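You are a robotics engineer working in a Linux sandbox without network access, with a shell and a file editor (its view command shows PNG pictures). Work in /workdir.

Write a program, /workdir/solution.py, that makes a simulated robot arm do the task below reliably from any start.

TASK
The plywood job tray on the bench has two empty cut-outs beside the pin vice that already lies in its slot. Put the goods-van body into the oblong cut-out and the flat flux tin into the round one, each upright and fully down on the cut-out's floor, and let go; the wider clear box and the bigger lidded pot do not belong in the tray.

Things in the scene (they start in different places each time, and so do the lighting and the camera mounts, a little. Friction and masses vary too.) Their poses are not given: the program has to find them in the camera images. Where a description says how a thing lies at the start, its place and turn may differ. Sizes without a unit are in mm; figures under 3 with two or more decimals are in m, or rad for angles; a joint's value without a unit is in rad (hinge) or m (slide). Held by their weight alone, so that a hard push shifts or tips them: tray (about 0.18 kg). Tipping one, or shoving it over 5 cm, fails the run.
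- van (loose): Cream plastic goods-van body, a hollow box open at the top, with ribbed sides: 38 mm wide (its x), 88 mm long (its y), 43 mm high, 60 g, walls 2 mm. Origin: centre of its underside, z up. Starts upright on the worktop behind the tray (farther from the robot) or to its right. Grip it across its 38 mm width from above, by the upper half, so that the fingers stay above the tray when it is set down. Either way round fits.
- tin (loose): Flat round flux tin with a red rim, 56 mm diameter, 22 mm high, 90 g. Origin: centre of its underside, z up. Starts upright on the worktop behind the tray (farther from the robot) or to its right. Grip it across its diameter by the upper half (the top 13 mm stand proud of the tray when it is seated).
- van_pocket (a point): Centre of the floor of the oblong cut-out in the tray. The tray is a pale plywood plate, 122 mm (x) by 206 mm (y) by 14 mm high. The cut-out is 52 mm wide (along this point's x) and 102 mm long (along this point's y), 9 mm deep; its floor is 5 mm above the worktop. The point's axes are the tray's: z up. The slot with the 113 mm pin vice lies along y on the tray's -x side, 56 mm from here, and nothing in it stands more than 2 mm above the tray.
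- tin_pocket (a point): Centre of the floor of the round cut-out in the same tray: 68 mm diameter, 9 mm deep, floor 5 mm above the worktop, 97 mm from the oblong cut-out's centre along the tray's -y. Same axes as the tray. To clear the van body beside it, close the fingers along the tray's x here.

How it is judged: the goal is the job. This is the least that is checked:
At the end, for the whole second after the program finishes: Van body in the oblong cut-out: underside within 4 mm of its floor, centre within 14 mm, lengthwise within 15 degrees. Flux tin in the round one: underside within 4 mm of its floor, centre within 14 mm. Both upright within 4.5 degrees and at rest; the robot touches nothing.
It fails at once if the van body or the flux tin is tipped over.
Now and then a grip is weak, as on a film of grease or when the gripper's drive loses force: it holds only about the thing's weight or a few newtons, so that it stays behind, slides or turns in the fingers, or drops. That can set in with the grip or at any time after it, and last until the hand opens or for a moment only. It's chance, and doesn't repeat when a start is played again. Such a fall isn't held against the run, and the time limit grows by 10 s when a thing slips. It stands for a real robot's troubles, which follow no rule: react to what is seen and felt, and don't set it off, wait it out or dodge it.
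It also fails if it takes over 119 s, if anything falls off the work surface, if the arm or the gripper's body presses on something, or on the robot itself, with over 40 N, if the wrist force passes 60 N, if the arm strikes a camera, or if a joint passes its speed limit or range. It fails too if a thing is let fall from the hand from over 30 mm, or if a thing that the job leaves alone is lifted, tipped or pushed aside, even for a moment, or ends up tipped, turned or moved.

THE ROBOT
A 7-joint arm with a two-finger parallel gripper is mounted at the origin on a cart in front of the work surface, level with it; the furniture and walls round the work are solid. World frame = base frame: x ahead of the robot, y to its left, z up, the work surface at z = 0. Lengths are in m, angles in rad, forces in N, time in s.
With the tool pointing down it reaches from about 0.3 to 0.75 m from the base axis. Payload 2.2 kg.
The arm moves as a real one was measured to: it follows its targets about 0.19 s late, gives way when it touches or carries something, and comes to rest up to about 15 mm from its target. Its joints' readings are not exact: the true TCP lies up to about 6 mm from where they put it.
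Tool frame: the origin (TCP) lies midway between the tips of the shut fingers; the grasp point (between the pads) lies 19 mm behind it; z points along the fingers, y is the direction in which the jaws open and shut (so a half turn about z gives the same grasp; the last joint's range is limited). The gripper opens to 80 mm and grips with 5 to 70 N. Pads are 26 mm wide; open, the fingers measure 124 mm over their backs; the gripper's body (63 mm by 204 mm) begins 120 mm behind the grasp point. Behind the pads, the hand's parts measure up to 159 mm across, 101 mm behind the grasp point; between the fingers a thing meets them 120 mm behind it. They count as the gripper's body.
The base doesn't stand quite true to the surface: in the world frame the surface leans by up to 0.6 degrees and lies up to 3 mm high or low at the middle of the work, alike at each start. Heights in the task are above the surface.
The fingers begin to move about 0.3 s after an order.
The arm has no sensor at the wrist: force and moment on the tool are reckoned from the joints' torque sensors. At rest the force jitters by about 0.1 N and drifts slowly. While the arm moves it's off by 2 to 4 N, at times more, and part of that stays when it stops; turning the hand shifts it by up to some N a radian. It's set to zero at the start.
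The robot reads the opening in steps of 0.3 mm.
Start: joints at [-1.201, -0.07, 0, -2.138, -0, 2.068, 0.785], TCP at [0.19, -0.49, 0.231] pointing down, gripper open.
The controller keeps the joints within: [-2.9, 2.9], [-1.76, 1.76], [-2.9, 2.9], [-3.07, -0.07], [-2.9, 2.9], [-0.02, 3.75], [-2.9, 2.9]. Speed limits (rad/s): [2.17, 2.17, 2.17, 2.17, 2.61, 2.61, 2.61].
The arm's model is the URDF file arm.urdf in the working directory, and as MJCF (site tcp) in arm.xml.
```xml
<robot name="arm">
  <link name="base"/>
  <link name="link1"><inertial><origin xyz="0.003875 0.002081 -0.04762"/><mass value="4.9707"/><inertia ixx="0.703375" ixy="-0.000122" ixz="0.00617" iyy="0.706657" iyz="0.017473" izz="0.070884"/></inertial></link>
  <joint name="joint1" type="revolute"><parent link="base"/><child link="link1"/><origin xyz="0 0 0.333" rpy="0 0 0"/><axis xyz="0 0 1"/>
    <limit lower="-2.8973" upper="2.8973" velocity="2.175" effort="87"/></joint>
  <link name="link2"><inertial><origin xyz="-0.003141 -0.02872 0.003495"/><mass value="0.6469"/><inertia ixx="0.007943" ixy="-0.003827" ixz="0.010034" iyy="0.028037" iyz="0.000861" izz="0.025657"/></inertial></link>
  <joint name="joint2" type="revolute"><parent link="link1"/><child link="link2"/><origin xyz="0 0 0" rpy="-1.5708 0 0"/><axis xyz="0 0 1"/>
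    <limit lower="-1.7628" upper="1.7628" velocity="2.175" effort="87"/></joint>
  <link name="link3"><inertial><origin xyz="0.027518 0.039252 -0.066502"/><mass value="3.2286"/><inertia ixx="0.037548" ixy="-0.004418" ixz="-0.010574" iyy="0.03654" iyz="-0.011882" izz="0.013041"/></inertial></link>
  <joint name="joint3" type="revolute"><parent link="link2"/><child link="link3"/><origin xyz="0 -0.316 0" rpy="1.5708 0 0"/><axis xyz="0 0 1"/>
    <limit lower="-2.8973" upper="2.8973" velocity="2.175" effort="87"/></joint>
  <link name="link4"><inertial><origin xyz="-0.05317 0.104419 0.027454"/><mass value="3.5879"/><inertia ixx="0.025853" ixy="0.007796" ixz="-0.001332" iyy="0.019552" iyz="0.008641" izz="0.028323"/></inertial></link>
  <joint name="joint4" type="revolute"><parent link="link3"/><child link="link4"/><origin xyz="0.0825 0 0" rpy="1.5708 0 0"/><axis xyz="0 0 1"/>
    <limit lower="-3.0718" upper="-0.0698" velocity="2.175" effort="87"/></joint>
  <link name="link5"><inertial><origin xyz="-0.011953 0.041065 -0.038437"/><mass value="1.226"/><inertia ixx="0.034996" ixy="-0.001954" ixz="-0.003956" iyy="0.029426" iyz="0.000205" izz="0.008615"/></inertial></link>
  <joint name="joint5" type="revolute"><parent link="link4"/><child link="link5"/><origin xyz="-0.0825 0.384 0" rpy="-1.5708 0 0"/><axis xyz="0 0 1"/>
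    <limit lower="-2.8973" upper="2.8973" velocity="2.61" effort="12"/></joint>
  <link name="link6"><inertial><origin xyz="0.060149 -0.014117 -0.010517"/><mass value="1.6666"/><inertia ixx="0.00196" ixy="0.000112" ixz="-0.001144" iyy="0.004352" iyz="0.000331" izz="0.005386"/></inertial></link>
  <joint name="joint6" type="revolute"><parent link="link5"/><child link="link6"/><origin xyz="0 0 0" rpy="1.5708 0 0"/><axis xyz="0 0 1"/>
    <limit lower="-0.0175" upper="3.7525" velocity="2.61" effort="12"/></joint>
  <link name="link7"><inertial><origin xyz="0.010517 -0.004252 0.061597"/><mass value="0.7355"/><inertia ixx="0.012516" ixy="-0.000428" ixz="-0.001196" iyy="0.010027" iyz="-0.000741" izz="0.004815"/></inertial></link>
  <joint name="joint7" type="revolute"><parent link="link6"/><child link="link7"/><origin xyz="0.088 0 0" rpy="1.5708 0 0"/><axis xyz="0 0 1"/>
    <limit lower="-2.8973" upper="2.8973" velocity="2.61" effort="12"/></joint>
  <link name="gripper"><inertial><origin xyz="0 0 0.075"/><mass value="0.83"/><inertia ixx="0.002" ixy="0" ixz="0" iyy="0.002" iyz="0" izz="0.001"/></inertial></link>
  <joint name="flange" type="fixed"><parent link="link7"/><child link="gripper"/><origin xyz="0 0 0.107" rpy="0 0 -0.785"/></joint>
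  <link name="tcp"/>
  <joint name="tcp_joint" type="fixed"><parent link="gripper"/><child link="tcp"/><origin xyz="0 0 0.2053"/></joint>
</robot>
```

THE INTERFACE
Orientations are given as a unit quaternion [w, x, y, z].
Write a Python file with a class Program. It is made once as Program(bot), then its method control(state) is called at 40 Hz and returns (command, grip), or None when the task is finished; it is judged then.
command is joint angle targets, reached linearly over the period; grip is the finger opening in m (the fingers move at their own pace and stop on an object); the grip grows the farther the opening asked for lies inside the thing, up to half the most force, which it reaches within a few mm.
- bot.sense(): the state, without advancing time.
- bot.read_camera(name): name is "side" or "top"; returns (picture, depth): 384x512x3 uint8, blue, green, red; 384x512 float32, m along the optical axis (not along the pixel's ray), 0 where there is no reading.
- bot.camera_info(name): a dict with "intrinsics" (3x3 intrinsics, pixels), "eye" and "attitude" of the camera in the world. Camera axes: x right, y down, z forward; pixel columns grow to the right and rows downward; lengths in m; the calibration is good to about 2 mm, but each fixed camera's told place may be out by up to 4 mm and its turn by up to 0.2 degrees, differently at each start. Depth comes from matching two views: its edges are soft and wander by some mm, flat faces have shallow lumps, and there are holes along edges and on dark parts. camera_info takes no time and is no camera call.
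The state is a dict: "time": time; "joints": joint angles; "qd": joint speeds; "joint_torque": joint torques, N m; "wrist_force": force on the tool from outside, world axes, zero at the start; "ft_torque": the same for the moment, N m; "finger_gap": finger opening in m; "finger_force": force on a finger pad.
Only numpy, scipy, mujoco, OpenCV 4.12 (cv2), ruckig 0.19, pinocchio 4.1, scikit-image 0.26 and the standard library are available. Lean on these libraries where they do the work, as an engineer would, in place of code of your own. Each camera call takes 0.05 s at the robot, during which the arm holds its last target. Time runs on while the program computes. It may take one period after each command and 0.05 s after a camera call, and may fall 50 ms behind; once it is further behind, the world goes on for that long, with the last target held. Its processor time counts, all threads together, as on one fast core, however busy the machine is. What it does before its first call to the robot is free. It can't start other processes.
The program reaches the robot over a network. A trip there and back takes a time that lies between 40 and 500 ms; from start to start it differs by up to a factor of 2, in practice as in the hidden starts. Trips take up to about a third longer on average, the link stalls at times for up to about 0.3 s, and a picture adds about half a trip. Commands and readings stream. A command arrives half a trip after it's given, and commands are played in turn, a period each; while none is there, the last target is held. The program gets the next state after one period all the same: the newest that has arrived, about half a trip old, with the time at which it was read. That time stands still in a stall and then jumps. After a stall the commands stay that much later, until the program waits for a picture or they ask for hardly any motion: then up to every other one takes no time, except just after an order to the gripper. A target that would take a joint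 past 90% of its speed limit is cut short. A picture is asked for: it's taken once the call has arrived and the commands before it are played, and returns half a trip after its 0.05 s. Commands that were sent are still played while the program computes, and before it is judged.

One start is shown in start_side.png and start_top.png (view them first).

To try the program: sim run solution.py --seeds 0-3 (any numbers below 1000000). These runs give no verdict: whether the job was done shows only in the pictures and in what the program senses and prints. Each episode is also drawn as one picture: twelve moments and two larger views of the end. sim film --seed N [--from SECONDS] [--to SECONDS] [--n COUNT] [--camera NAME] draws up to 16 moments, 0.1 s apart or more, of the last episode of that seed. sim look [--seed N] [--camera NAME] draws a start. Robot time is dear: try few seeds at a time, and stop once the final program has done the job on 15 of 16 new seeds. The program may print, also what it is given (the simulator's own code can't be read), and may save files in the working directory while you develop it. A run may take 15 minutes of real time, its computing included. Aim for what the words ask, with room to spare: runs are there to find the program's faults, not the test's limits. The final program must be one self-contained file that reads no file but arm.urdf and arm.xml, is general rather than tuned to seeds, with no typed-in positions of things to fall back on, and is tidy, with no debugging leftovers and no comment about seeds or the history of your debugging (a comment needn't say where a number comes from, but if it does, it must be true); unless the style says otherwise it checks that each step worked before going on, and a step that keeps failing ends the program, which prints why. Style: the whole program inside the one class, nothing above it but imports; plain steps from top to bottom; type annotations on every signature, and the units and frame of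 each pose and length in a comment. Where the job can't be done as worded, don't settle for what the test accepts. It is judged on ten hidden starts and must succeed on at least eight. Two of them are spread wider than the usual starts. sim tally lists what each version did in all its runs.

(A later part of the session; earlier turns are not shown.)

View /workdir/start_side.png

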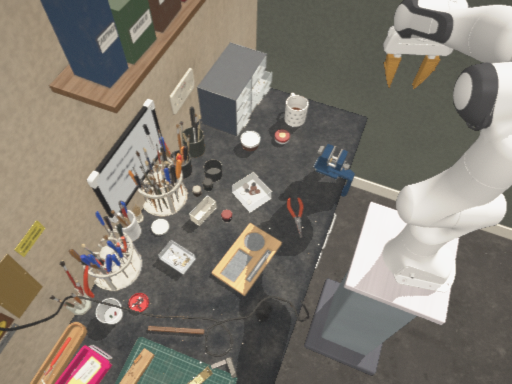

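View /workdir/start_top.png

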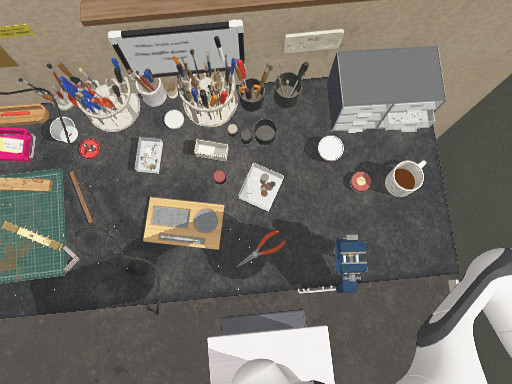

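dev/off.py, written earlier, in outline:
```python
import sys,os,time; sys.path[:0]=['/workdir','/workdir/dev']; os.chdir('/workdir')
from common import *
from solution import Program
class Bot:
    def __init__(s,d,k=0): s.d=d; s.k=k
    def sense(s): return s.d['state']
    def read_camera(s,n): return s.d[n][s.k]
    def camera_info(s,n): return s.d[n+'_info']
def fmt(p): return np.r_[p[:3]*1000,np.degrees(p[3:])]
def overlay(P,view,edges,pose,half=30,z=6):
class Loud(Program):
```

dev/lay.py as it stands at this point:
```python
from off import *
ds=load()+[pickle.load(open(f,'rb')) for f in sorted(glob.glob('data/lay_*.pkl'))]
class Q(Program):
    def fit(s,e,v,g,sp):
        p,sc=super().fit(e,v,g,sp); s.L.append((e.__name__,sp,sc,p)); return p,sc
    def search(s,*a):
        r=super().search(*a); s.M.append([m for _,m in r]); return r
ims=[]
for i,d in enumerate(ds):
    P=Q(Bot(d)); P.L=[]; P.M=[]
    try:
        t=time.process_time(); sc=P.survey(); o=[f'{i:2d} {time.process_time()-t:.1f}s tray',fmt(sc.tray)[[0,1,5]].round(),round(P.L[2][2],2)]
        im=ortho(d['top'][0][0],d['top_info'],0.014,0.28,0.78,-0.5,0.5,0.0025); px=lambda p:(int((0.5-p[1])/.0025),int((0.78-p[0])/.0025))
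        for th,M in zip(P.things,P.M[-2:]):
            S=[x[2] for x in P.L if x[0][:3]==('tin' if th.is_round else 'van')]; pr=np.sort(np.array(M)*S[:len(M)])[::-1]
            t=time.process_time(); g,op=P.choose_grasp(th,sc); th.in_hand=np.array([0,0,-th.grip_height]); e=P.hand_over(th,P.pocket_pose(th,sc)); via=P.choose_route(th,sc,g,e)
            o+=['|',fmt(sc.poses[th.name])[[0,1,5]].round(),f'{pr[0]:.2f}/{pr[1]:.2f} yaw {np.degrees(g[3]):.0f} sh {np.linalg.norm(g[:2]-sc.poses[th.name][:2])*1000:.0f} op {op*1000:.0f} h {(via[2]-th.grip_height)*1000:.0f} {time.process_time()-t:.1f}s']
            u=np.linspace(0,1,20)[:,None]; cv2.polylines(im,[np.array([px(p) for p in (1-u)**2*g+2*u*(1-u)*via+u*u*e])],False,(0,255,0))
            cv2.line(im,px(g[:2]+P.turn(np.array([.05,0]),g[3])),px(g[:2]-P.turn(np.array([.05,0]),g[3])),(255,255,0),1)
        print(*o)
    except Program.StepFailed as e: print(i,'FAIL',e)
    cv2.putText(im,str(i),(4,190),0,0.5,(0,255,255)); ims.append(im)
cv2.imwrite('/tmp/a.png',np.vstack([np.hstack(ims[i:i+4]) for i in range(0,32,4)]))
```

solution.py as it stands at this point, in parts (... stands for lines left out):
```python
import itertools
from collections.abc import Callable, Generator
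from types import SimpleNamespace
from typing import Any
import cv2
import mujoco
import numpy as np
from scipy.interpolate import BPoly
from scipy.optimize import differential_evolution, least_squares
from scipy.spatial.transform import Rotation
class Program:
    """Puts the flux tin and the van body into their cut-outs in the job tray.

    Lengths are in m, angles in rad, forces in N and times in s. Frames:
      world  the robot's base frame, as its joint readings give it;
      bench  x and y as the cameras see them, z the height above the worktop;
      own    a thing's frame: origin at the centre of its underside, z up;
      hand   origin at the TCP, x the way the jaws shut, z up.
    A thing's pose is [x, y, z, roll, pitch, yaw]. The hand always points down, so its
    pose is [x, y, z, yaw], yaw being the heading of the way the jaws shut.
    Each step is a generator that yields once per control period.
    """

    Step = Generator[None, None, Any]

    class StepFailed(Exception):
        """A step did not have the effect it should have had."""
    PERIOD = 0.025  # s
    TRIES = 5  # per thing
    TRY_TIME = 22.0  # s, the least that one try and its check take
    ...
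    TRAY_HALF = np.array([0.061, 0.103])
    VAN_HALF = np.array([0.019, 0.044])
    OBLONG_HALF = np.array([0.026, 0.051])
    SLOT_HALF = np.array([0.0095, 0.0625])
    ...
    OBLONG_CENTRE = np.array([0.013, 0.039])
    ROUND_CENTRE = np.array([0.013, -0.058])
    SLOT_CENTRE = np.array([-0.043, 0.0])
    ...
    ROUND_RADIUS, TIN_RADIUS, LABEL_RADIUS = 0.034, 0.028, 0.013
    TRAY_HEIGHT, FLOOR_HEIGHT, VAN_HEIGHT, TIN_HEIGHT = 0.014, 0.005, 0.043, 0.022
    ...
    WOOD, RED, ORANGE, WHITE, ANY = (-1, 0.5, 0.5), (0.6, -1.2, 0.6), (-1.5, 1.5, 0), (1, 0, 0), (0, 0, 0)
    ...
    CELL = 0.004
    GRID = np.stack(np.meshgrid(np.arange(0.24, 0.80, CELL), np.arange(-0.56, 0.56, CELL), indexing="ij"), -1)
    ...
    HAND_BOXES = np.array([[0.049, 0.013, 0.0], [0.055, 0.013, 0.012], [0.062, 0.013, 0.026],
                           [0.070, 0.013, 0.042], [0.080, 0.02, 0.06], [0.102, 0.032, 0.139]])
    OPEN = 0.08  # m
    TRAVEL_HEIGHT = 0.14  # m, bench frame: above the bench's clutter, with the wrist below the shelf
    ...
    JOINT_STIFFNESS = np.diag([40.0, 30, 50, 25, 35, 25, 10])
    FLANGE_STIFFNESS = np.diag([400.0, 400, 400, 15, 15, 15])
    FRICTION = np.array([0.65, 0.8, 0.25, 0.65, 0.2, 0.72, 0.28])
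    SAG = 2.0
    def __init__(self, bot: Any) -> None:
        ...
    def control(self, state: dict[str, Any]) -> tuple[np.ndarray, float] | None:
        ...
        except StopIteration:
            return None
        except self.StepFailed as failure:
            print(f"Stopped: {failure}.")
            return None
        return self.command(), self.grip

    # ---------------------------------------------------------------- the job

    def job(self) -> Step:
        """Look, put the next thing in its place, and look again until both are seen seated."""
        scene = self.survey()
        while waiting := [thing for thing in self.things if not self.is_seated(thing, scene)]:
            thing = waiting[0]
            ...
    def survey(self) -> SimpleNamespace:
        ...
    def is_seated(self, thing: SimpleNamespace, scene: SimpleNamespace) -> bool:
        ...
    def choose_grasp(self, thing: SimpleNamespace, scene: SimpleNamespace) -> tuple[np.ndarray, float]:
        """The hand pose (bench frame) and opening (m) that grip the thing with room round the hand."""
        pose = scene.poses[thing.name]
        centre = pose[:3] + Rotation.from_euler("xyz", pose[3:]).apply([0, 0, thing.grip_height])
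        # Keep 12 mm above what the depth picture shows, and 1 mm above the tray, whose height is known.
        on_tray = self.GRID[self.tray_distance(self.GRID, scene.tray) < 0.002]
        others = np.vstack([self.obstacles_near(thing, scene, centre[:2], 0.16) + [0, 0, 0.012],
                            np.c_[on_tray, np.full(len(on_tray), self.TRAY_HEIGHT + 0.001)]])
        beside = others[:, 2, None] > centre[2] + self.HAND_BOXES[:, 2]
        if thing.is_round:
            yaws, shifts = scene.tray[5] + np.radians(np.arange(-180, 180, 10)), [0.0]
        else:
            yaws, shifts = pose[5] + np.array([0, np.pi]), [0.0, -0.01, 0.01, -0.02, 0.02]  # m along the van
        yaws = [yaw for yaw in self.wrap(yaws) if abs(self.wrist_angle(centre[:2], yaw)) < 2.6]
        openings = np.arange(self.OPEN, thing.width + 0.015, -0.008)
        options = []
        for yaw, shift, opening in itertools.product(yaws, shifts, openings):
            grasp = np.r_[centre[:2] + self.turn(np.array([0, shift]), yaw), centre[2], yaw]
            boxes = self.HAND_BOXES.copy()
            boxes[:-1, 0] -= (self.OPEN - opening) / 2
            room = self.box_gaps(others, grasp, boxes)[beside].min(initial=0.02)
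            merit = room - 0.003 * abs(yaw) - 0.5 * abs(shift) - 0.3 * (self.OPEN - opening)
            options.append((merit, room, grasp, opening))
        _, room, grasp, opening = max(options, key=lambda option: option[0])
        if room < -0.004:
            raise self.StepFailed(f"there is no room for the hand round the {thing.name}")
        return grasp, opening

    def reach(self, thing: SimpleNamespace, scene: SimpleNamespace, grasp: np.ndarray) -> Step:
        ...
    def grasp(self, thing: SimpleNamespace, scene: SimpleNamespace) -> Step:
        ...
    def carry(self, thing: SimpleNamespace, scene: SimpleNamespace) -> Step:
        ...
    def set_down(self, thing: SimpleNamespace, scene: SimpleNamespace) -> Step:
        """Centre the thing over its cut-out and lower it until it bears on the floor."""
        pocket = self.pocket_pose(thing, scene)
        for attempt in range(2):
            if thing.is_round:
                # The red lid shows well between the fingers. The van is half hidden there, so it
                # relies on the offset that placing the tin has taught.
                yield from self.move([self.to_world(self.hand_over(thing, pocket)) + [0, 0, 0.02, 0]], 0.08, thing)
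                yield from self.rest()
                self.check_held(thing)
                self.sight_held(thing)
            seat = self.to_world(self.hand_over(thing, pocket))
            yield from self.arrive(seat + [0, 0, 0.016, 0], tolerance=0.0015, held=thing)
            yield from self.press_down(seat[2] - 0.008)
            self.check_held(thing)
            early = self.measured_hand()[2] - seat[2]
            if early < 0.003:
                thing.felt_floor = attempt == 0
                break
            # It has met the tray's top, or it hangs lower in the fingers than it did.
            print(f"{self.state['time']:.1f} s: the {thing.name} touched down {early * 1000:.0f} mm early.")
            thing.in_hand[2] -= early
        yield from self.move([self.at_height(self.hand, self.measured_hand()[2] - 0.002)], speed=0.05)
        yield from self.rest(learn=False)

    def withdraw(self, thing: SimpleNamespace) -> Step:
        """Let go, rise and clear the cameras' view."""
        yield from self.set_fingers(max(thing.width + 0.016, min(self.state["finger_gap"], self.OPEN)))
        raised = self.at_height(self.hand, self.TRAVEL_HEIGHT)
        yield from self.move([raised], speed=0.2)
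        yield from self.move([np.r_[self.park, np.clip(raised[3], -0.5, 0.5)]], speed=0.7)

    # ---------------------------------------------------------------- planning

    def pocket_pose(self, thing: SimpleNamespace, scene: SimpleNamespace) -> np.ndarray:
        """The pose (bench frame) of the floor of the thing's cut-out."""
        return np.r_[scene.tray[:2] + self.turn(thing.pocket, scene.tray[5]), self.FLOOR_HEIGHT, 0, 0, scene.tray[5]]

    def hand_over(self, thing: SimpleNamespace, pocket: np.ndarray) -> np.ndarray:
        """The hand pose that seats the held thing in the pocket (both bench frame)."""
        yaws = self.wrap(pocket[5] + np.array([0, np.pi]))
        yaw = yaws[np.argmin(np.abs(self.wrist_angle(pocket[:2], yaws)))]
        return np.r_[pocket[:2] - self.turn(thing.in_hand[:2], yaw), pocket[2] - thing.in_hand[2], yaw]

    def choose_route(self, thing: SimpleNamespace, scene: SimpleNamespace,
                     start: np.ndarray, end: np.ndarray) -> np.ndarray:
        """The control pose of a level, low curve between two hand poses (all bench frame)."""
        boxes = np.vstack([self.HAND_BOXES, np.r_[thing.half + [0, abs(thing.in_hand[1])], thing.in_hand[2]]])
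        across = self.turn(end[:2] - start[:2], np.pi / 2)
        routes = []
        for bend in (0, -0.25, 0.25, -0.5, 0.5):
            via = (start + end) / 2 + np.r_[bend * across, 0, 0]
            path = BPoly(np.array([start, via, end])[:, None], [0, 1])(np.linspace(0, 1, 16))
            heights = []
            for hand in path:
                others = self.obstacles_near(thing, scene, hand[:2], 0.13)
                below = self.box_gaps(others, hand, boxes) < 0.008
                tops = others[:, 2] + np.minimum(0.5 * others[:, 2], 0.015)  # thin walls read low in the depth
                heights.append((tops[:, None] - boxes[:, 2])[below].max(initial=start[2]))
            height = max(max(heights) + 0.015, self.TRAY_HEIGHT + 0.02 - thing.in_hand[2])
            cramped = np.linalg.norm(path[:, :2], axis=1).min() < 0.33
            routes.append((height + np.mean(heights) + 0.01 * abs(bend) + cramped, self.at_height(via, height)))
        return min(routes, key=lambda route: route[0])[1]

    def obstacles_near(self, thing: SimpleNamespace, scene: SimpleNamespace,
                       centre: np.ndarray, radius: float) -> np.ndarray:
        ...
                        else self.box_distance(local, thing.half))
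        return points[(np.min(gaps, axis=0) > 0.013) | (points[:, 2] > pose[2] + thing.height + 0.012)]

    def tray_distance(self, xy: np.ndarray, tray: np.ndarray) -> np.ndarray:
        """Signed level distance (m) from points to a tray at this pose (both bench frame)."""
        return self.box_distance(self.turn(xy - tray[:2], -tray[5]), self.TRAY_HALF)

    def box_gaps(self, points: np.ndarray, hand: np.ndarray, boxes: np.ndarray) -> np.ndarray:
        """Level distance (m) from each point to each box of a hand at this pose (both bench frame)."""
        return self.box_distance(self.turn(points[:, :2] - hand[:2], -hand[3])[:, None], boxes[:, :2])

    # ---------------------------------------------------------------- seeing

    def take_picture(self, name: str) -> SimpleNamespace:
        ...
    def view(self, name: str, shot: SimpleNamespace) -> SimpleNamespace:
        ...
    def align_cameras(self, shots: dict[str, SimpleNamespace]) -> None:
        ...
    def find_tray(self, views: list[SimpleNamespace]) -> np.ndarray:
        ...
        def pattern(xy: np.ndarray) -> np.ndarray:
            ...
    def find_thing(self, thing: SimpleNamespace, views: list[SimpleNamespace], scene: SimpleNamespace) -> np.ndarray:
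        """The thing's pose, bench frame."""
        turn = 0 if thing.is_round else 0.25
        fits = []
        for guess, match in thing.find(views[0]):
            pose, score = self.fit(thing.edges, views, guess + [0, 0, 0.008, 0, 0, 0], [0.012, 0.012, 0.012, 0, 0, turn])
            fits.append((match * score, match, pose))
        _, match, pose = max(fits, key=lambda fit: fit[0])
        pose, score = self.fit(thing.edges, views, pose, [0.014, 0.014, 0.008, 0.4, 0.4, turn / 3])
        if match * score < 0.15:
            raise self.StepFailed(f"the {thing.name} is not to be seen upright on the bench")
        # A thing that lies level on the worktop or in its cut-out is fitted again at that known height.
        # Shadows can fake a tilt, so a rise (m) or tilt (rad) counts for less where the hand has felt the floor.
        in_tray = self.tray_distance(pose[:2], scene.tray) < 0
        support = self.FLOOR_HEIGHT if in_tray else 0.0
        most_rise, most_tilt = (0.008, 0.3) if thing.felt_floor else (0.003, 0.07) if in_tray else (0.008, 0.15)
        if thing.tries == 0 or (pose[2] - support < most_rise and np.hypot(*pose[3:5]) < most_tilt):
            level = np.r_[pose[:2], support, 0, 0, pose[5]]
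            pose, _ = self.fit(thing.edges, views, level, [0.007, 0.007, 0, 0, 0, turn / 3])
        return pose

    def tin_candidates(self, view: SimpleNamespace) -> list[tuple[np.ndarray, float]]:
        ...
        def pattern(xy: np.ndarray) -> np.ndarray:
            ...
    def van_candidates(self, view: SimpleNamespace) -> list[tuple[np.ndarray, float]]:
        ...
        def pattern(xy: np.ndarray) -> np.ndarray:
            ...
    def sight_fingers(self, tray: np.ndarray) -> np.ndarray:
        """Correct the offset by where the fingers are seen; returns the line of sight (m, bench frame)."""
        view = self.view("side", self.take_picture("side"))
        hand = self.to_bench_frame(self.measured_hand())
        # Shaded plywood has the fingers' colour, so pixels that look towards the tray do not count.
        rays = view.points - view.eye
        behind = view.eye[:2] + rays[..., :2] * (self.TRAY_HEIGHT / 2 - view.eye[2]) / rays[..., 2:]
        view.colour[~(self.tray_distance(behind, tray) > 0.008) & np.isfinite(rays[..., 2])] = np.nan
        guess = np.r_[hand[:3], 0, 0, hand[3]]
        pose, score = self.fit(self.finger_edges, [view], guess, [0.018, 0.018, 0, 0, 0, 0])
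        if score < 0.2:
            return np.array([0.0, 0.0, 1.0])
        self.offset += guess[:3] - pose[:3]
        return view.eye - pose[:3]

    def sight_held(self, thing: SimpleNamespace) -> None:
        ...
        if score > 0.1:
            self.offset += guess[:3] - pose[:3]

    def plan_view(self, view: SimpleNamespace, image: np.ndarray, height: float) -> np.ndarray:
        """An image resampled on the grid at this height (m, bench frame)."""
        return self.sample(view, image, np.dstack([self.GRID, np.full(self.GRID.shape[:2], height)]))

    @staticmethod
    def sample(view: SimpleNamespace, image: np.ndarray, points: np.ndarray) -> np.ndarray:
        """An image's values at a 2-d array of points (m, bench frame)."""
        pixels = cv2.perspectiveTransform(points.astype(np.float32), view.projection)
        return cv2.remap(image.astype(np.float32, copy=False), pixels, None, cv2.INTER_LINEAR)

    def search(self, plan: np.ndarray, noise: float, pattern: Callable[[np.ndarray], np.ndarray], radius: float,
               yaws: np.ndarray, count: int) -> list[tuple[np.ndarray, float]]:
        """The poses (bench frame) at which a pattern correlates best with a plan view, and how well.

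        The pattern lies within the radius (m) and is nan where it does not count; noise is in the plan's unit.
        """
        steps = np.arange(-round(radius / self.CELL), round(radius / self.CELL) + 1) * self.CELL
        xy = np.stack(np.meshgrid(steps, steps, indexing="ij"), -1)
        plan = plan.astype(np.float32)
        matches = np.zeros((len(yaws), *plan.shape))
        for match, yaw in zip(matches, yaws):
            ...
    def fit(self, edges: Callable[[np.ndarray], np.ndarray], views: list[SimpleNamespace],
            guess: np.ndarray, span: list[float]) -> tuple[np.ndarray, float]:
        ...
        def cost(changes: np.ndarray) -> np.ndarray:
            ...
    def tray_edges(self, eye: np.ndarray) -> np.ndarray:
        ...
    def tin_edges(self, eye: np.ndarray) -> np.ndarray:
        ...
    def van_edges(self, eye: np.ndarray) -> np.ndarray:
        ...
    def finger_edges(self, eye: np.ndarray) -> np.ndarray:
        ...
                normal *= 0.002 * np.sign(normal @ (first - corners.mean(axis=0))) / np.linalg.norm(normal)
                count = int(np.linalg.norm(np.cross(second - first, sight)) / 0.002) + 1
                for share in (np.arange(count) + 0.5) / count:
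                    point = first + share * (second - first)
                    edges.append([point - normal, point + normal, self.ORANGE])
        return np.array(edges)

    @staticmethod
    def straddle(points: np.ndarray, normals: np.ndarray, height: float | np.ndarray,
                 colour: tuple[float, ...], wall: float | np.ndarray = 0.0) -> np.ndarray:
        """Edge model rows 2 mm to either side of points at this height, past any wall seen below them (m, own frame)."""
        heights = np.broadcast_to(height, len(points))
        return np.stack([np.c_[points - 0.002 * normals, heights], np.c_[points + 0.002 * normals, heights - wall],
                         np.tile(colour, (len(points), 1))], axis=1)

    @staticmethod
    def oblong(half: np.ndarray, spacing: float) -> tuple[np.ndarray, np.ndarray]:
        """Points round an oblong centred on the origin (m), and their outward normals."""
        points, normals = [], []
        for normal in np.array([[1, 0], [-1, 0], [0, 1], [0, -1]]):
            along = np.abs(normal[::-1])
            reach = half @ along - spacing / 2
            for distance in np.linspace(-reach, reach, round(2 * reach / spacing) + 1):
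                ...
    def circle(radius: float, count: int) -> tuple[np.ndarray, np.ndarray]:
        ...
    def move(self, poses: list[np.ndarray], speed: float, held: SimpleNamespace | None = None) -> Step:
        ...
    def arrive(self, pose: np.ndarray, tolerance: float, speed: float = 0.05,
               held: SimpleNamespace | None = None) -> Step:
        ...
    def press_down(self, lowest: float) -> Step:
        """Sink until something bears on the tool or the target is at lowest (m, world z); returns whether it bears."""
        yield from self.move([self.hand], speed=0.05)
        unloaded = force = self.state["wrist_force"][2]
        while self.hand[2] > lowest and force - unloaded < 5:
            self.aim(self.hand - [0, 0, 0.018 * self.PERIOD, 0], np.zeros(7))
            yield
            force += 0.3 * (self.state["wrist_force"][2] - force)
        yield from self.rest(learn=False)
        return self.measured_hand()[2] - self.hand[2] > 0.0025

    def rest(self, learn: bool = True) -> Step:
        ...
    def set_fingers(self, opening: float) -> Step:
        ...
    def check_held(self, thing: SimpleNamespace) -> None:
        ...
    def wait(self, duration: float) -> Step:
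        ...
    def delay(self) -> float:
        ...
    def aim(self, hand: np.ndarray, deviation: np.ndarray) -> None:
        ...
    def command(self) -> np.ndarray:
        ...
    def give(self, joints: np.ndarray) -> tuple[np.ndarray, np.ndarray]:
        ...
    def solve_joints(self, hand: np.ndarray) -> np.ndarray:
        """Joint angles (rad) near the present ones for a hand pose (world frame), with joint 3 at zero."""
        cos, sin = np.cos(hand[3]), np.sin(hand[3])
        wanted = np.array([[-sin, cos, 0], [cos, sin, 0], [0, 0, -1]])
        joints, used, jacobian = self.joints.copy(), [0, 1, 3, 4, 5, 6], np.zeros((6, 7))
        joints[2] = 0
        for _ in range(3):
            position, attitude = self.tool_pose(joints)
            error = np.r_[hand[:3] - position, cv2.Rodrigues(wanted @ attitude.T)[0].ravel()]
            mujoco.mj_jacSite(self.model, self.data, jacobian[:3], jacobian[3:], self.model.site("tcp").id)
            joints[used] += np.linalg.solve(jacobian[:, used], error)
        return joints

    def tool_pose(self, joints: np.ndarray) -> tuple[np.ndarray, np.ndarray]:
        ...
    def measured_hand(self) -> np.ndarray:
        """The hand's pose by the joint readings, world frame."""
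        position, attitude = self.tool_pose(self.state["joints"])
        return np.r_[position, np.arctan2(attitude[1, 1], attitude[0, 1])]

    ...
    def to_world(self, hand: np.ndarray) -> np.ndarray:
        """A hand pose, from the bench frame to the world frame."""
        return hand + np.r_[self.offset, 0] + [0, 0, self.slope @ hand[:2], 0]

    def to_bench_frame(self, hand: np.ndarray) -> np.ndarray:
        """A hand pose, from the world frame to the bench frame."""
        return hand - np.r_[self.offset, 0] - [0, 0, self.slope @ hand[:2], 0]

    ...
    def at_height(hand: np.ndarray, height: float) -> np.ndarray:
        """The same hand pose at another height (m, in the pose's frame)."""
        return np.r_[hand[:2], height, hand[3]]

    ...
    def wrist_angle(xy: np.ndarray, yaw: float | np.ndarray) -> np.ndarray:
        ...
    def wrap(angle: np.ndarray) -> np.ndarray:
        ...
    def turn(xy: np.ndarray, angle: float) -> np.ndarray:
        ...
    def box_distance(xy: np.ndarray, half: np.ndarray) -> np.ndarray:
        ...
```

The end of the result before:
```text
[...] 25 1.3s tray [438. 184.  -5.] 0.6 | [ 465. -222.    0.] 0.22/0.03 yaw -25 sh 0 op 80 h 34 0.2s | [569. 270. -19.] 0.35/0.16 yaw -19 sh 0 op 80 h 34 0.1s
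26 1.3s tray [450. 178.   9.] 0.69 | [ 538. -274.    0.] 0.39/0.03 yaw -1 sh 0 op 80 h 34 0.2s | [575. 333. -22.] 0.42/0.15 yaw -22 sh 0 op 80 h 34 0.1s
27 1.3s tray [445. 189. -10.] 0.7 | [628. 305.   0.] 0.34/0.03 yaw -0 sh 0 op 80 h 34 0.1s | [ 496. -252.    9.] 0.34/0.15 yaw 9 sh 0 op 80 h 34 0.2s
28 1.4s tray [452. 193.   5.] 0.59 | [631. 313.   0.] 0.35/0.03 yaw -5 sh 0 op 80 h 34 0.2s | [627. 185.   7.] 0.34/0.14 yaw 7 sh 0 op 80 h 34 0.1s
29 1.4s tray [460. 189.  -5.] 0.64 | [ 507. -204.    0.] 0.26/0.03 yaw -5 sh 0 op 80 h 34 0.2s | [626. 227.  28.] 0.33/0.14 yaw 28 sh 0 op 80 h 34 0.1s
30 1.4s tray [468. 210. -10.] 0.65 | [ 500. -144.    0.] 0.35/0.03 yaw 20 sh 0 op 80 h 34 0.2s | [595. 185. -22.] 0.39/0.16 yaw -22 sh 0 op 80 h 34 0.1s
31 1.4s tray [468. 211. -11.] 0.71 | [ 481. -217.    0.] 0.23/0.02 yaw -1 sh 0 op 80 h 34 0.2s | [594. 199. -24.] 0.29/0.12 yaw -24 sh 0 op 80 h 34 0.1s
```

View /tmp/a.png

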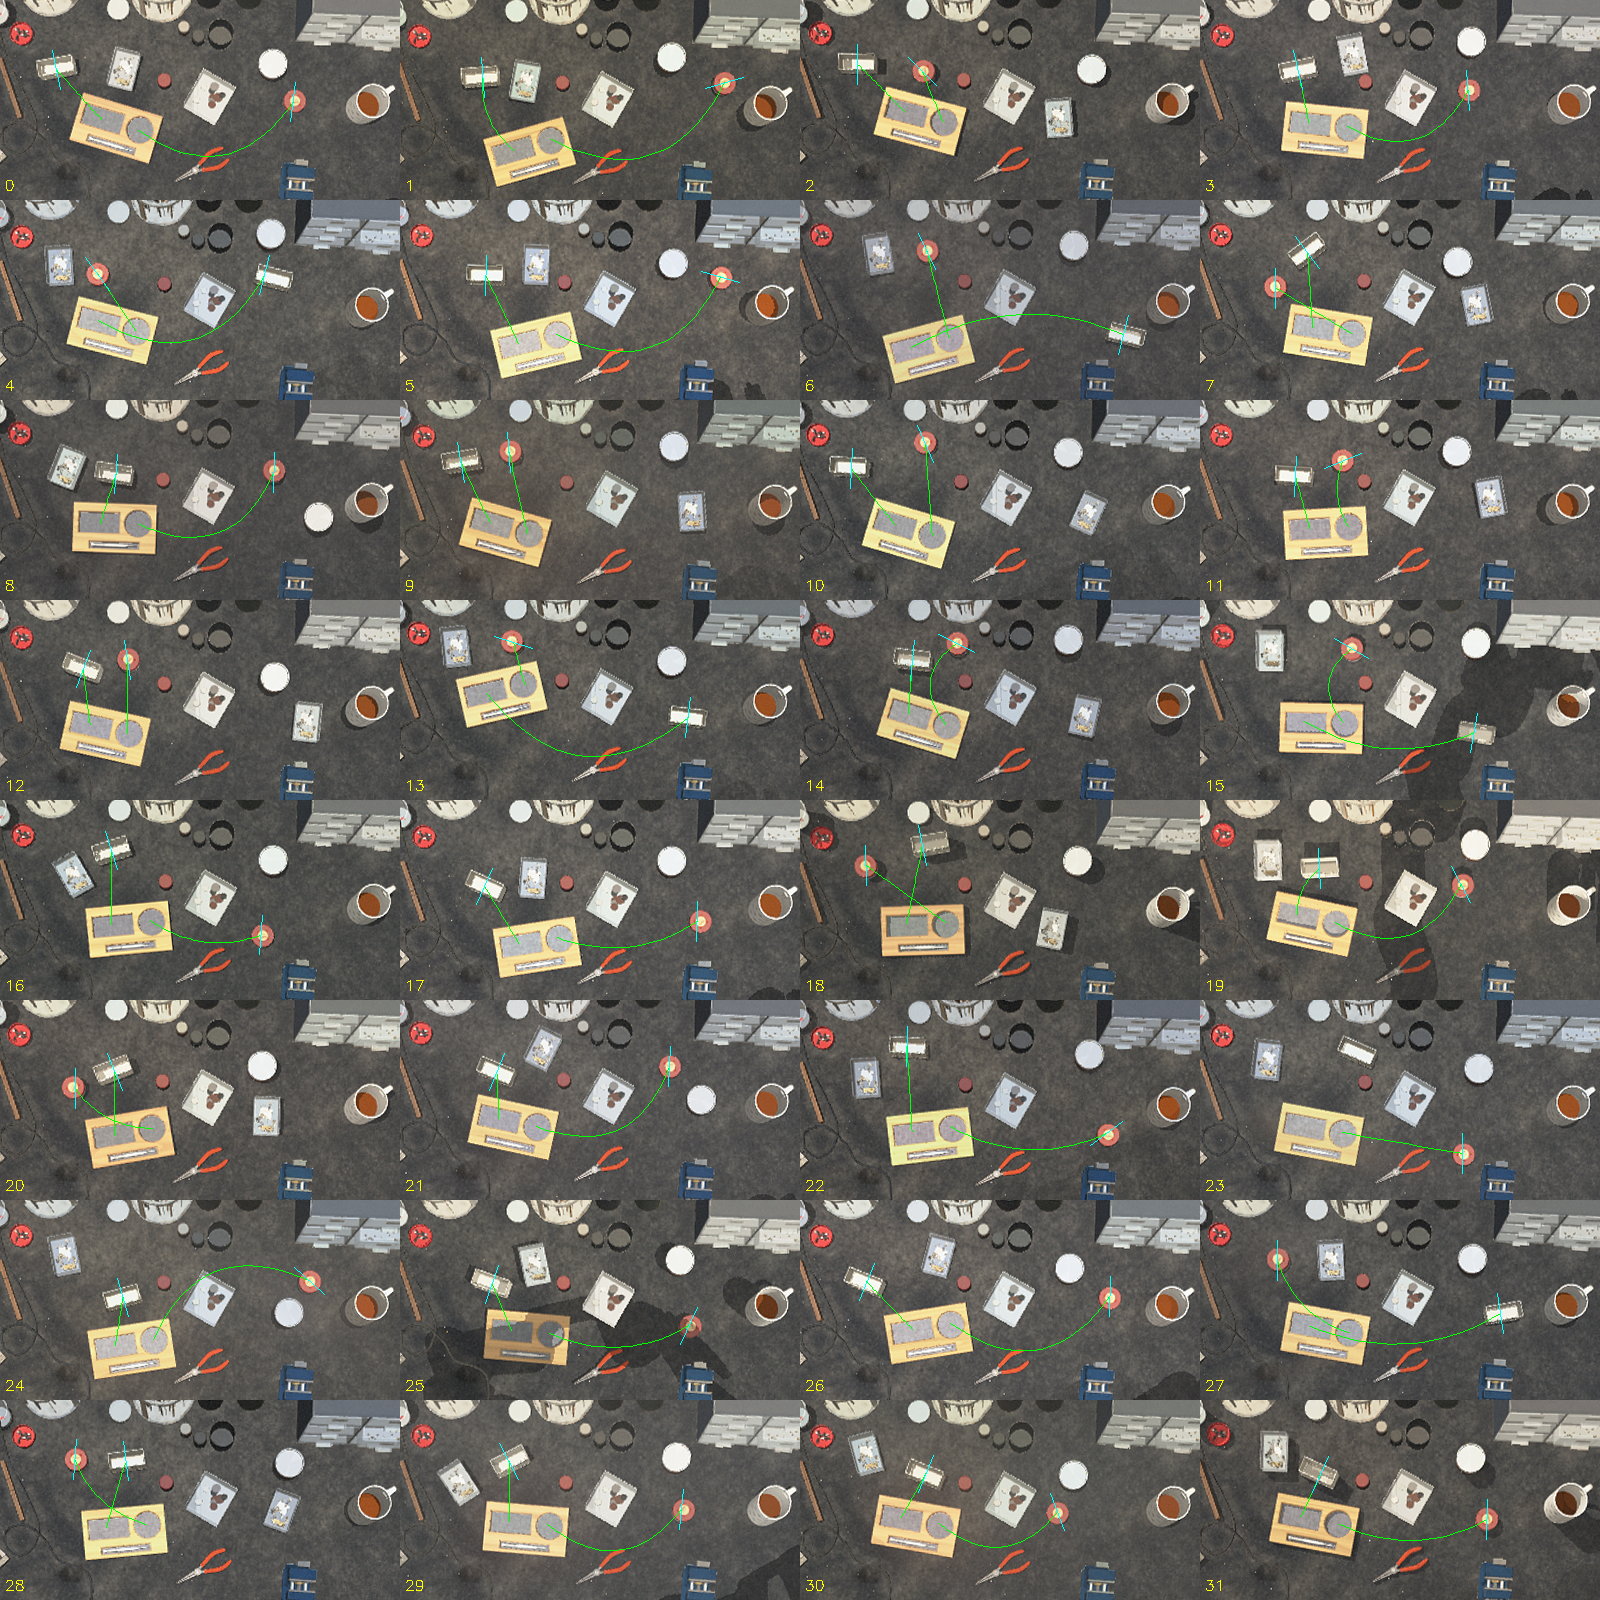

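```bash
cd /workdir/dev; cat > q.py <<'E'
from off import *
ds=load()+[pickle.load(open(f,'rb')) for f in sorted(glob.glob('data/lay_*.pkl'))]
ims=[]
for i in (23,18,4,16):
    P=Program(Bot(ds[i])); sc=P.survey(); p=sc.poses['van body']; print(i,fmt(p),ds[i]['top_info']['eye'][0]); o=P.obstacles_near(P.things[1],sc,p[:2],.2); l=P.turn(o[:,:2]-p[:2],-p[5]); im=np.zeros((600,800,3),'u1')
    for (x,y),h in zip(l,o[:,2]):
        if abs(y)<0.06: cv2.circle(im,(int(400+x*2000),int(590-h*2000)),2,(0,0,255) if abs(y)<0.015 else (0,255,255) if abs(y)<0.035 else (255,100,0),-1)
    for a,b,c in P.HAND_BOXES: cv2.rectangle(im,(int(400-a*2000),int(590-(c+.025)*2000)),(int(400+a*2000),0),(255,255,255))
    ims.append(im)
cv2.imwrite('/tmp/a.png',np.vstack([np.hstack(ims[:2]),np.hstack(ims[2:])]))
E
python q.py
```

View /tmp/a.png

```text
23 [648.3 108.1   0.    0.    0.  -23.6] 0.23250773375823627
18 [669.8 173.5   0.    0.    0.   10.8] 0.2256898190363292
4 [ 587.  -181.4    0.     0.     0.   -15. ] 0.24973552283374856
16 [652.9 222.2   0.    0.    0.   17.6] 0.22490264057413764
```

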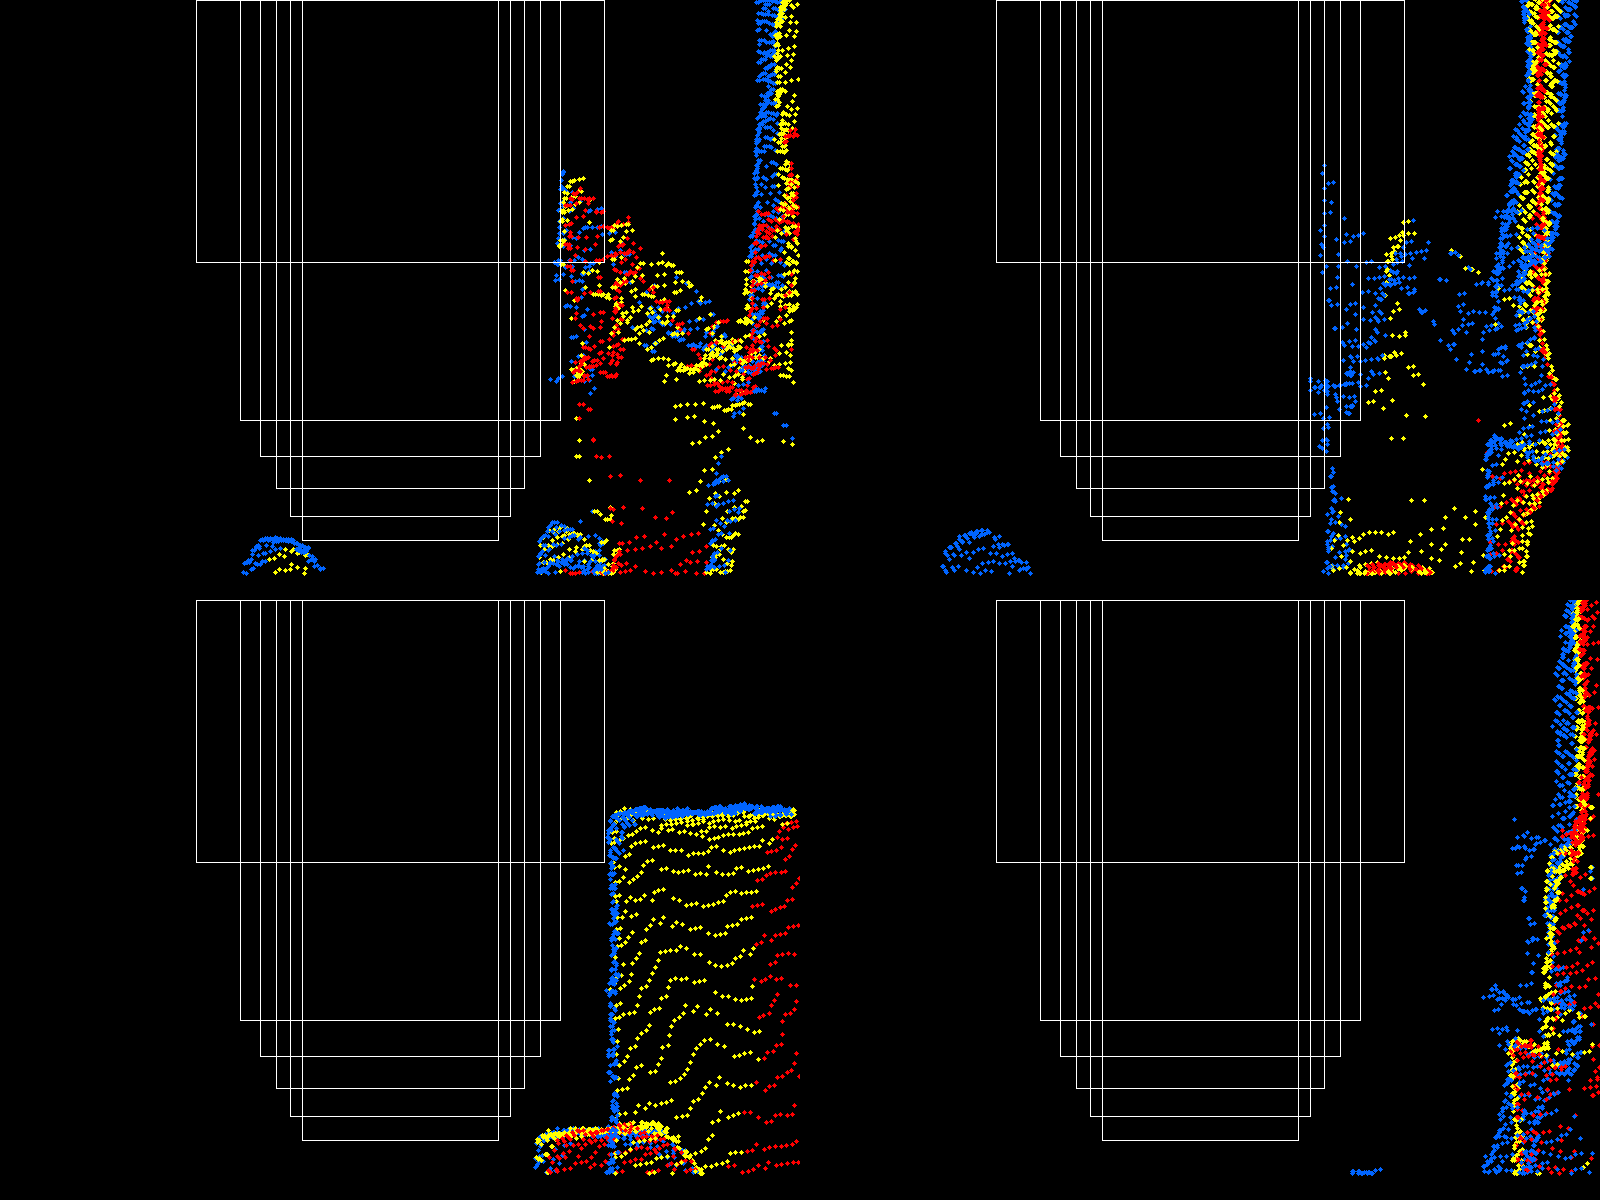

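```bash
cd /workdir; python - <<'E'
s=open('solution.py').read()
def rep(a,b):
    global s
    assert a in s,a
    s=s.replace(a,b)
def between(a,b,new):
    global s
    i=s.index(a); j=s.index(b,i); s=s[:i]+new+s[j:]
rep("""      hand   origin at the TCP, x the way the jaws shut, z up.
    A thing's pose is [x, y, z, roll, pitch, yaw]. The hand always points down, so its
    pose is [x, y, z, yaw], yaw being the heading of the way the jaws shut.
""","""      hand   origin at the TCP, x the way the jaws shut, z from the fingertips to the wrist.
    A thing's pose is [x, y, z, roll, pitch, yaw]. The hand's pose is [x, y, z, yaw, lean]: it points
    down, but for a lean about its y axis that keeps its body off tall things.
""")
between("        # Keep 12 mm above what","        _, room, grasp, opening",'''        # Keep 12 mm above what the depth picture shows, and 1 mm above the tray, whose height is known.
        on_tray = self.GRID[(self.tray_distance(self.GRID, scene.tray) < 0.002)
                            & (np.linalg.norm(self.GRID - centre[:2], axis=-1) < 0.09)]
        others = np.vstack([self.obstacles_near(thing, scene, centre[:2], 0.16) + [0, 0, 0.012],
                            np.c_[on_tray, np.full(len(on_tray), self.TRAY_HEIGHT + 0.001)]])
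        if thing.is_round:
            yaws, shifts, leans = scene.tray[5] + np.radians(np.arange(-180, 180, 10)), [0.0], [0.0]
        else:
            yaws, shifts = pose[5] + np.array([0, np.pi]), [0.0, -0.01, 0.01, -0.02, 0.02]  # m along the van
            leans = np.radians([0, -5, 5, -10, 10, -15, 15])
        yaws = [yaw for yaw in self.wrap(yaws) if abs(self.wrist_angle(centre[:2], yaw)) < 2.6]
        options = []
        for yaw, shift, lean in itertools.product(yaws, shifts, leans):
            grasp = np.r_[centre[:2] + self.turn(np.array([0, shift]), yaw), centre[2], yaw, lean]
            local = self.in_hand_frame(others, grasp)
            local = local[(local[:, 2] > 0) & (np.abs(local[:, 1]) < 0.055)]
            beside = local[:, 2:] > self.HAND_BOXES[:, 2]
            for opening in np.arange(self.OPEN, thing.width + 0.015 + 0.04 * abs(lean), -0.008):
                halves = self.HAND_BOXES[:, :2].copy()
                halves[:-1, 0] -= (self.OPEN - opening) / 2
                room = self.box_distance(local[:, None, :2], halves)[beside].min(initial=0.02)
                drawback = 0.003 * abs(yaw) + 0.5 * abs(shift) + 0.06 * abs(lean) + 0.3 * (self.OPEN - opening)
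                options.append((room + min(room, 0.01) - drawback, room, grasp, opening))
''')
rep("min(initial=0.02)","min(initial=0.016)")
between("    def box_gaps(","    # -------------------------------------------------------","")
rep("    @staticmethod\n    def at_height",'''    @staticmethod
    def hand_attitude(hand: np.ndarray) -> np.ndarray:
        """The rotation matrix of the hand frame, in the frame of its pose."""
        return Rotation.from_euler("yz", [hand[4], hand[3]]).as_matrix()

    def in_hand_frame(self, points: np.ndarray, hand: np.ndarray) -> np.ndarray:
        """Points (m) in the frame of a hand at this pose (both given in the bench frame)."""
        return (points - hand[:3]) @ self.hand_attitude(hand)

    @staticmethod
    def at_height''')
between("                below = self.box_gaps(","            height = max(",'''                others[:, 2] += np.minimum(0.5 * others[:, 2], 0.015)  # thin walls read low in the depth picture
                local = self.in_hand_frame(others, hand)
                below = self.box_distance(local[:, None, :2], boxes[:, :2]) < 0.008
                heights.append((hand[2] + local[:, 2:] - boxes[:, 2])[below].max(initial=start[2]))
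''')
rep("np.r_[bend * across, 0, 0]","np.r_[bend * across, 0, 0, 0]")
rep("pocket[2] - thing.in_hand[2], yaw]","pocket[2] - thing.in_hand[2], yaw, 0]")
rep("np.r_[self.park, np.clip(raised[3], -0.5, 0.5)]","np.r_[self.park, np.clip(raised[3], -0.5, 0.5), 0]")
rep("self.to_world(self.hand_over(thing, pocket)) + [0, 0, 0.02, 0]], 0.08, thing)","self.to_world(self.hand_over(thing, pocket + [0, 0, 0.02, 0, 0, 0]))], 0.08, thing)")
rep("seat + [0, 0, 0.016, 0]","self.at_height(seat, seat[2] + 0.016)")
rep("early < 0.003","early < 0.0035")
rep("self.hand - [0, 0, 0.018 * self.PERIOD, 0]","self.at_height(self.hand, self.hand[2] - 0.018 * self.PERIOD)")
rep("guess = np.r_[hand[:3], 0, 0, hand[3]]","guess = np.r_[hand[:3], 0, hand[4], hand[3]]")
rep("""        cos, sin = np.cos(hand[3]), np.sin(hand[3])
        wanted = np.array([[-sin, cos, 0], [cos, sin, 0], [0, 0, -1]])
""","""        wanted = self.hand_attitude(hand) @ [[0, 1, 0], [1, 0, 0], [0, 0, -1]]  # the tool's axes
""")
rep("np.arctan2(attitude[1, 1], attitude[0, 1])]","np.arctan2(attitude[1, 1], attitude[0, 1]), -np.arcsin(attitude[2, 1])]")
rep("hand + np.r_[self.offset, 0] + [0, 0, self.slope @ hand[:2], 0]","hand + np.r_[self.offset + [0, 0, self.slope @ hand[:2]], 0, 0]")
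rep("hand - np.r_[self.offset, 0] - [0, 0, self.slope @ hand[:2], 0]","hand - np.r_[self.offset + [0, 0, self.slope @ hand[:2]], 0, 0]")
rep("np.r_[hand[:2], height, hand[3]]","np.r_[hand[:2], height, hand[3:]]")
rep("match * score < 0.15","match * score < (0.12 if thing.is_round else 0.19)")
open('solution.py','w').write(s)
w=open('dev/lay.py').read()
w=w.replace("yaw {np.degrees(g[3]):.0f}","yaw {np.degrees(g[3]):.0f} lean {np.degrees(g[4]):.0f}").replace("        print(*o)","        print(round(d['top_info']['eye'][0]*1e6),o[0],*o[4:])")
open('dev/lay.py','w').write(w)
w=open('dev/wrap.txt').read()
w=w.replace("'yaw',round(np.degrees(s.hand[3]))","'yaw/lean',np.degrees(s.hand[3:])")
w=w.replace("        r=super().control(st)\n","        r=super().control(st)\n        if s.log and s.grip<0.045 and s.log[-1]['finger_force']>=12>st['finger_force']: s.say('grip force fell to',round(st['finger_force'],1))\n")
open('dev/wrap.txt','w').write(w)
E
cd dev; python lay.py
```

```text
245736  0 1.5s tray [ 525. -233.    0.] 0.28/0.03 yaw 3 lean 0 sh 0 op 80 h 34 0.1s | [606. 358.  10.] 0.43/0.14 yaw 10 lean 0 sh 0 op 80 h 34 0.1s
247970  1 1.4s tray [ 573. -311.    0.] 0.37/0.02 yaw -64 lean 0 sh 0 op 80 h 36 0.2s | [586. 293.   4.] 0.33/0.18 yaw 4 lean 0 sh 0 op 80 h 34 0.1s
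232635  2 1.4s tray [602. 194.   0.] 0.26/0.02 yaw 35 lean 0 sh 0 op 80 h 34 0.1s | [619. 356.  -0.] 0.34/0.15 yaw -0 lean 0 sh 0 op 80 h 34 0.1s
248092  3 1.4s tray [ 555. -170.    0.] 0.30/0.03 yaw 4 lean 0 sh 0 op 80 h 39 0.1s | [604. 255.  12.] 0.36/0.12 yaw 12 lean 0 sh 0 op 80 h 34 0.1s
249736  4 1.4s tray [596. 256.   0.] 0.42/0.04 yaw 25 lean 0 sh 0 op 80 h 34 0.1s | [ 587. -181.  -15.] 0.32/0.15 yaw -15 lean -5 sh 0 op 80 h 44 0.2s
223688  5 1.4s tray [ 587. -301.    0.] 0.40/0.03 yaw 74 lean 0 sh 0 op 80 h 37 0.2s | [592. 286.  -1.] 0.32/0.17 yaw -1 lean 0 sh 0 op 80 h 34 0.1s
232349  6 1.4s tray [652. 182.   0.] 0.35/0.03 yaw 15 lean 0 sh 0 op 80 h 34 0.1s | [ 443. -309.  -14.] 0.33/0.14 yaw -14 lean 0 sh 0 op 80 h 53 0.2s
249772  7 1.4s tray [560. 311.   0.] 0.35/0.03 yaw 1 lean 0 sh 0 op 80 h 34 0.1s | [649. 231.  37.] 0.36/0.17 yaw 37 lean 0 sh 0 op 80 h 34 0.1s
252874  8 1.5s tray [ 599. -185.    0.] 0.20/0.02 yaw -2 lean 0 sh 0 op 80 h 50 0.1s | [595. 209.  -5.] 0.31/0.15 yaw -5 lean 0 sh 0 op 80 h 34 0.1s
216001  9 1.4s tray [649. 227.   0.] 0.30/0.03 yaw 4 lean 0 sh 0 op 80 h 34 0.1s | [624. 347.   9.] 0.37/0.12 yaw 9 lean 0 sh 0 op 80 h 34 0.1s
233984 10 1.4s tray [670. 186.   0.] 0.31/0.03 yaw 24 lean 0 sh 0 op 80 h 34 0.1s | [608. 372.  -3.] 0.38/0.16 yaw -3 lean 0 sh 0 op 80 h 34 0.1s
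228793 11 1.4s tray [627. 143.   0.] 0.34/0.02 yaw -67 lean 0 sh 0 op 80 h 37 0.1s | [589. 261.  -3.] 0.31/0.17 yaw -3 lean 0 sh 0 op 80 h 34 0.1s
223085 12 1.5s tray [630. 181.   0.] 0.36/0.02 yaw 7 lean 0 sh 0 op 80 h 34 0.1s | [608. 292. -21.] 0.38/0.17 yaw -21 lean 0 sh 0 op 80 h 34 0.1s
233256 13 1.4s tray [673. 216.   0.] 0.37/0.03 yaw 63 lean 0 sh 0 op 80 h 34 0.1s | [ 486. -221.   -8.] 0.34/0.14 yaw -8 lean 0 sh 0 op 80 h 34 0.1s
224559 14 1.4s tray [671. 110.   0.] 0.38/0.02 yaw 63 lean 0 sh 0 op 80 h 47 0.2s | [629. 219.  -6.] 0.36/0.16 yaw -6 lean 0 sh 0 op 80 h 34 0.1s
214036 15 1.4s tray [659. 122.   0.] 0.32/0.02 yaw 49 lean 0 sh 0 op 80 h 34 0.1s | [ 448. -186.  -10.] 0.27/0.16 yaw -10 lean 0 sh 0 op 80 h 34 0.1s
224903 16 1.4s tray [ 442. -152.    0.] 0.24/0.03 yaw -5 lean 0 sh 0 op 80 h 34 0.1s | [653. 222.  18.] 0.31/0.16 yaw 18 lean 0 sh 0 op 80 h 34 0.1s
226528 17 1.4s tray [ 477. -244.    0.] 0.35/0.03 yaw -1 lean 0 sh 0 op 80 h 34 0.1s | [564. 288. -24.] 0.39/0.18 yaw -24 lean 0 sh 0 op 80 h 34 0.1s
225690 18 1.4s tray [617. 335.   0.] 0.32/0.02 yaw 2 lean 0 sh 0 op 80 h 34 0.1s | [670. 174.  11.] 0.26/0.16 yaw 11 lean 0 sh 20 op 80 h 34 0.2s
252974 19 1.3s tray [ 568. -153.    0.] 0.37/0.03 yaw 28 lean 0 sh 0 op 80 h 50 0.1s | [608. 201.   3.] 0.32/0.14 yaw 3 lean 0 sh 0 op 80 h 34 0.1s
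228122 20 1.3s tray [559. 312.   0.] 0.45/0.03 yaw -0 lean 0 sh 0 op 80 h 34 0.1s | [600. 213.  21.] 0.35/0.16 yaw 21 lean 0 sh 0 op 80 h 34 0.1s
256838 21 1.4s tray [ 614. -174.    0.] 0.31/0.03 yaw -2 lean 0 sh 0 op 80 h 48 0.1s | [600. 258. -22.] 0.35/0.09 yaw -22 lean 0 sh 0 op 80 h 34 0.1s
234938 22 1.3s tray [ 446. -266.    0.] 0.34/0.03 yaw -53 lean 0 sh 0 op 80 h 34 0.1s | [663. 232.  -2.] 0.33/0.14 yaw -2 lean 0 sh 0 op 80 h 34 0.1s
232508 23 1.4s tray [ 395. -157.    0.] 0.33/0.03 yaw -1 lean 0 sh 0 op 80 h 36 0.1s | [648. 108. -24.] 0.35/0.12 yaw -24 lean -15 sh 0 op 80 h 34 0.2s
248915 24 1.3s tray [ 578. -274.    0.] 0.31/0.03 yaw 49 lean 0 sh 0 op 80 h 55 0.2s | [537. 192.  15.] 0.39/0.17 yaw 15 lean 0 sh 0 op 80 h 34 0.1s
254378 25 1.3s tray [ 465. -222.    0.] 0.22/0.03 yaw -25 lean 0 sh 0 op 80 h 34 0.1s | [569. 270. -19.] 0.35/0.16 yaw -19 lean 0 sh 0 op 80 h 34 0.1s
242453 26 1.3s tray [ 538. -274.    0.] 0.39/0.03 yaw -1 lean 0 sh 0 op 80 h 34 0.1s | [575. 333. -22.] 0.42/0.15 yaw -22 lean 0 sh 0 op 80 h 34 0.1s
226816 27 1.4s tray [628. 305.   0.] 0.34/0.03 yaw -0 lean 0 sh 0 op 80 h 34 0.1s | [ 496. -252.    9.] 0.34/0.15 yaw 9 lean 0 sh 0 op 80 h 34 0.2s
245339 28 1.4s tray [631. 313.   0.] 0.35/0.03 yaw -5 lean 0 sh 0 op 80 h 34 0.1s | [627. 185.   7.] 0.34/0.14 yaw 7 lean 0 sh 0 op 80 h 34 0.1s
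214834 29 1.4s tray [ 507. -204.    0.] 0.26/0.03 yaw -5 lean 0 sh 0 op 80 h 34 0.1s | [626. 227.  28.] 0.33/0.14 yaw 28 lean 0 sh 0 op 80 h 34 0.1s
223519 30 1.4s tray [ 500. -144.    0.] 0.35/0.03 yaw 10 lean 0 sh 0 op 80 h 34 0.1s | [595. 185. -22.] 0.39/0.16 yaw -22 lean 0 sh 0 op 80 h 34 0.1s
228605 31 1.4s tray [ 481. -217.    0.] 0.23/0.02 yaw -1 lean 0 sh 0 op 80 h 34 0.1s | [594. 199. -24.] 0.29/0.12 yaw -24 lean 0 sh 0 op 80 h 34 0.1s
```

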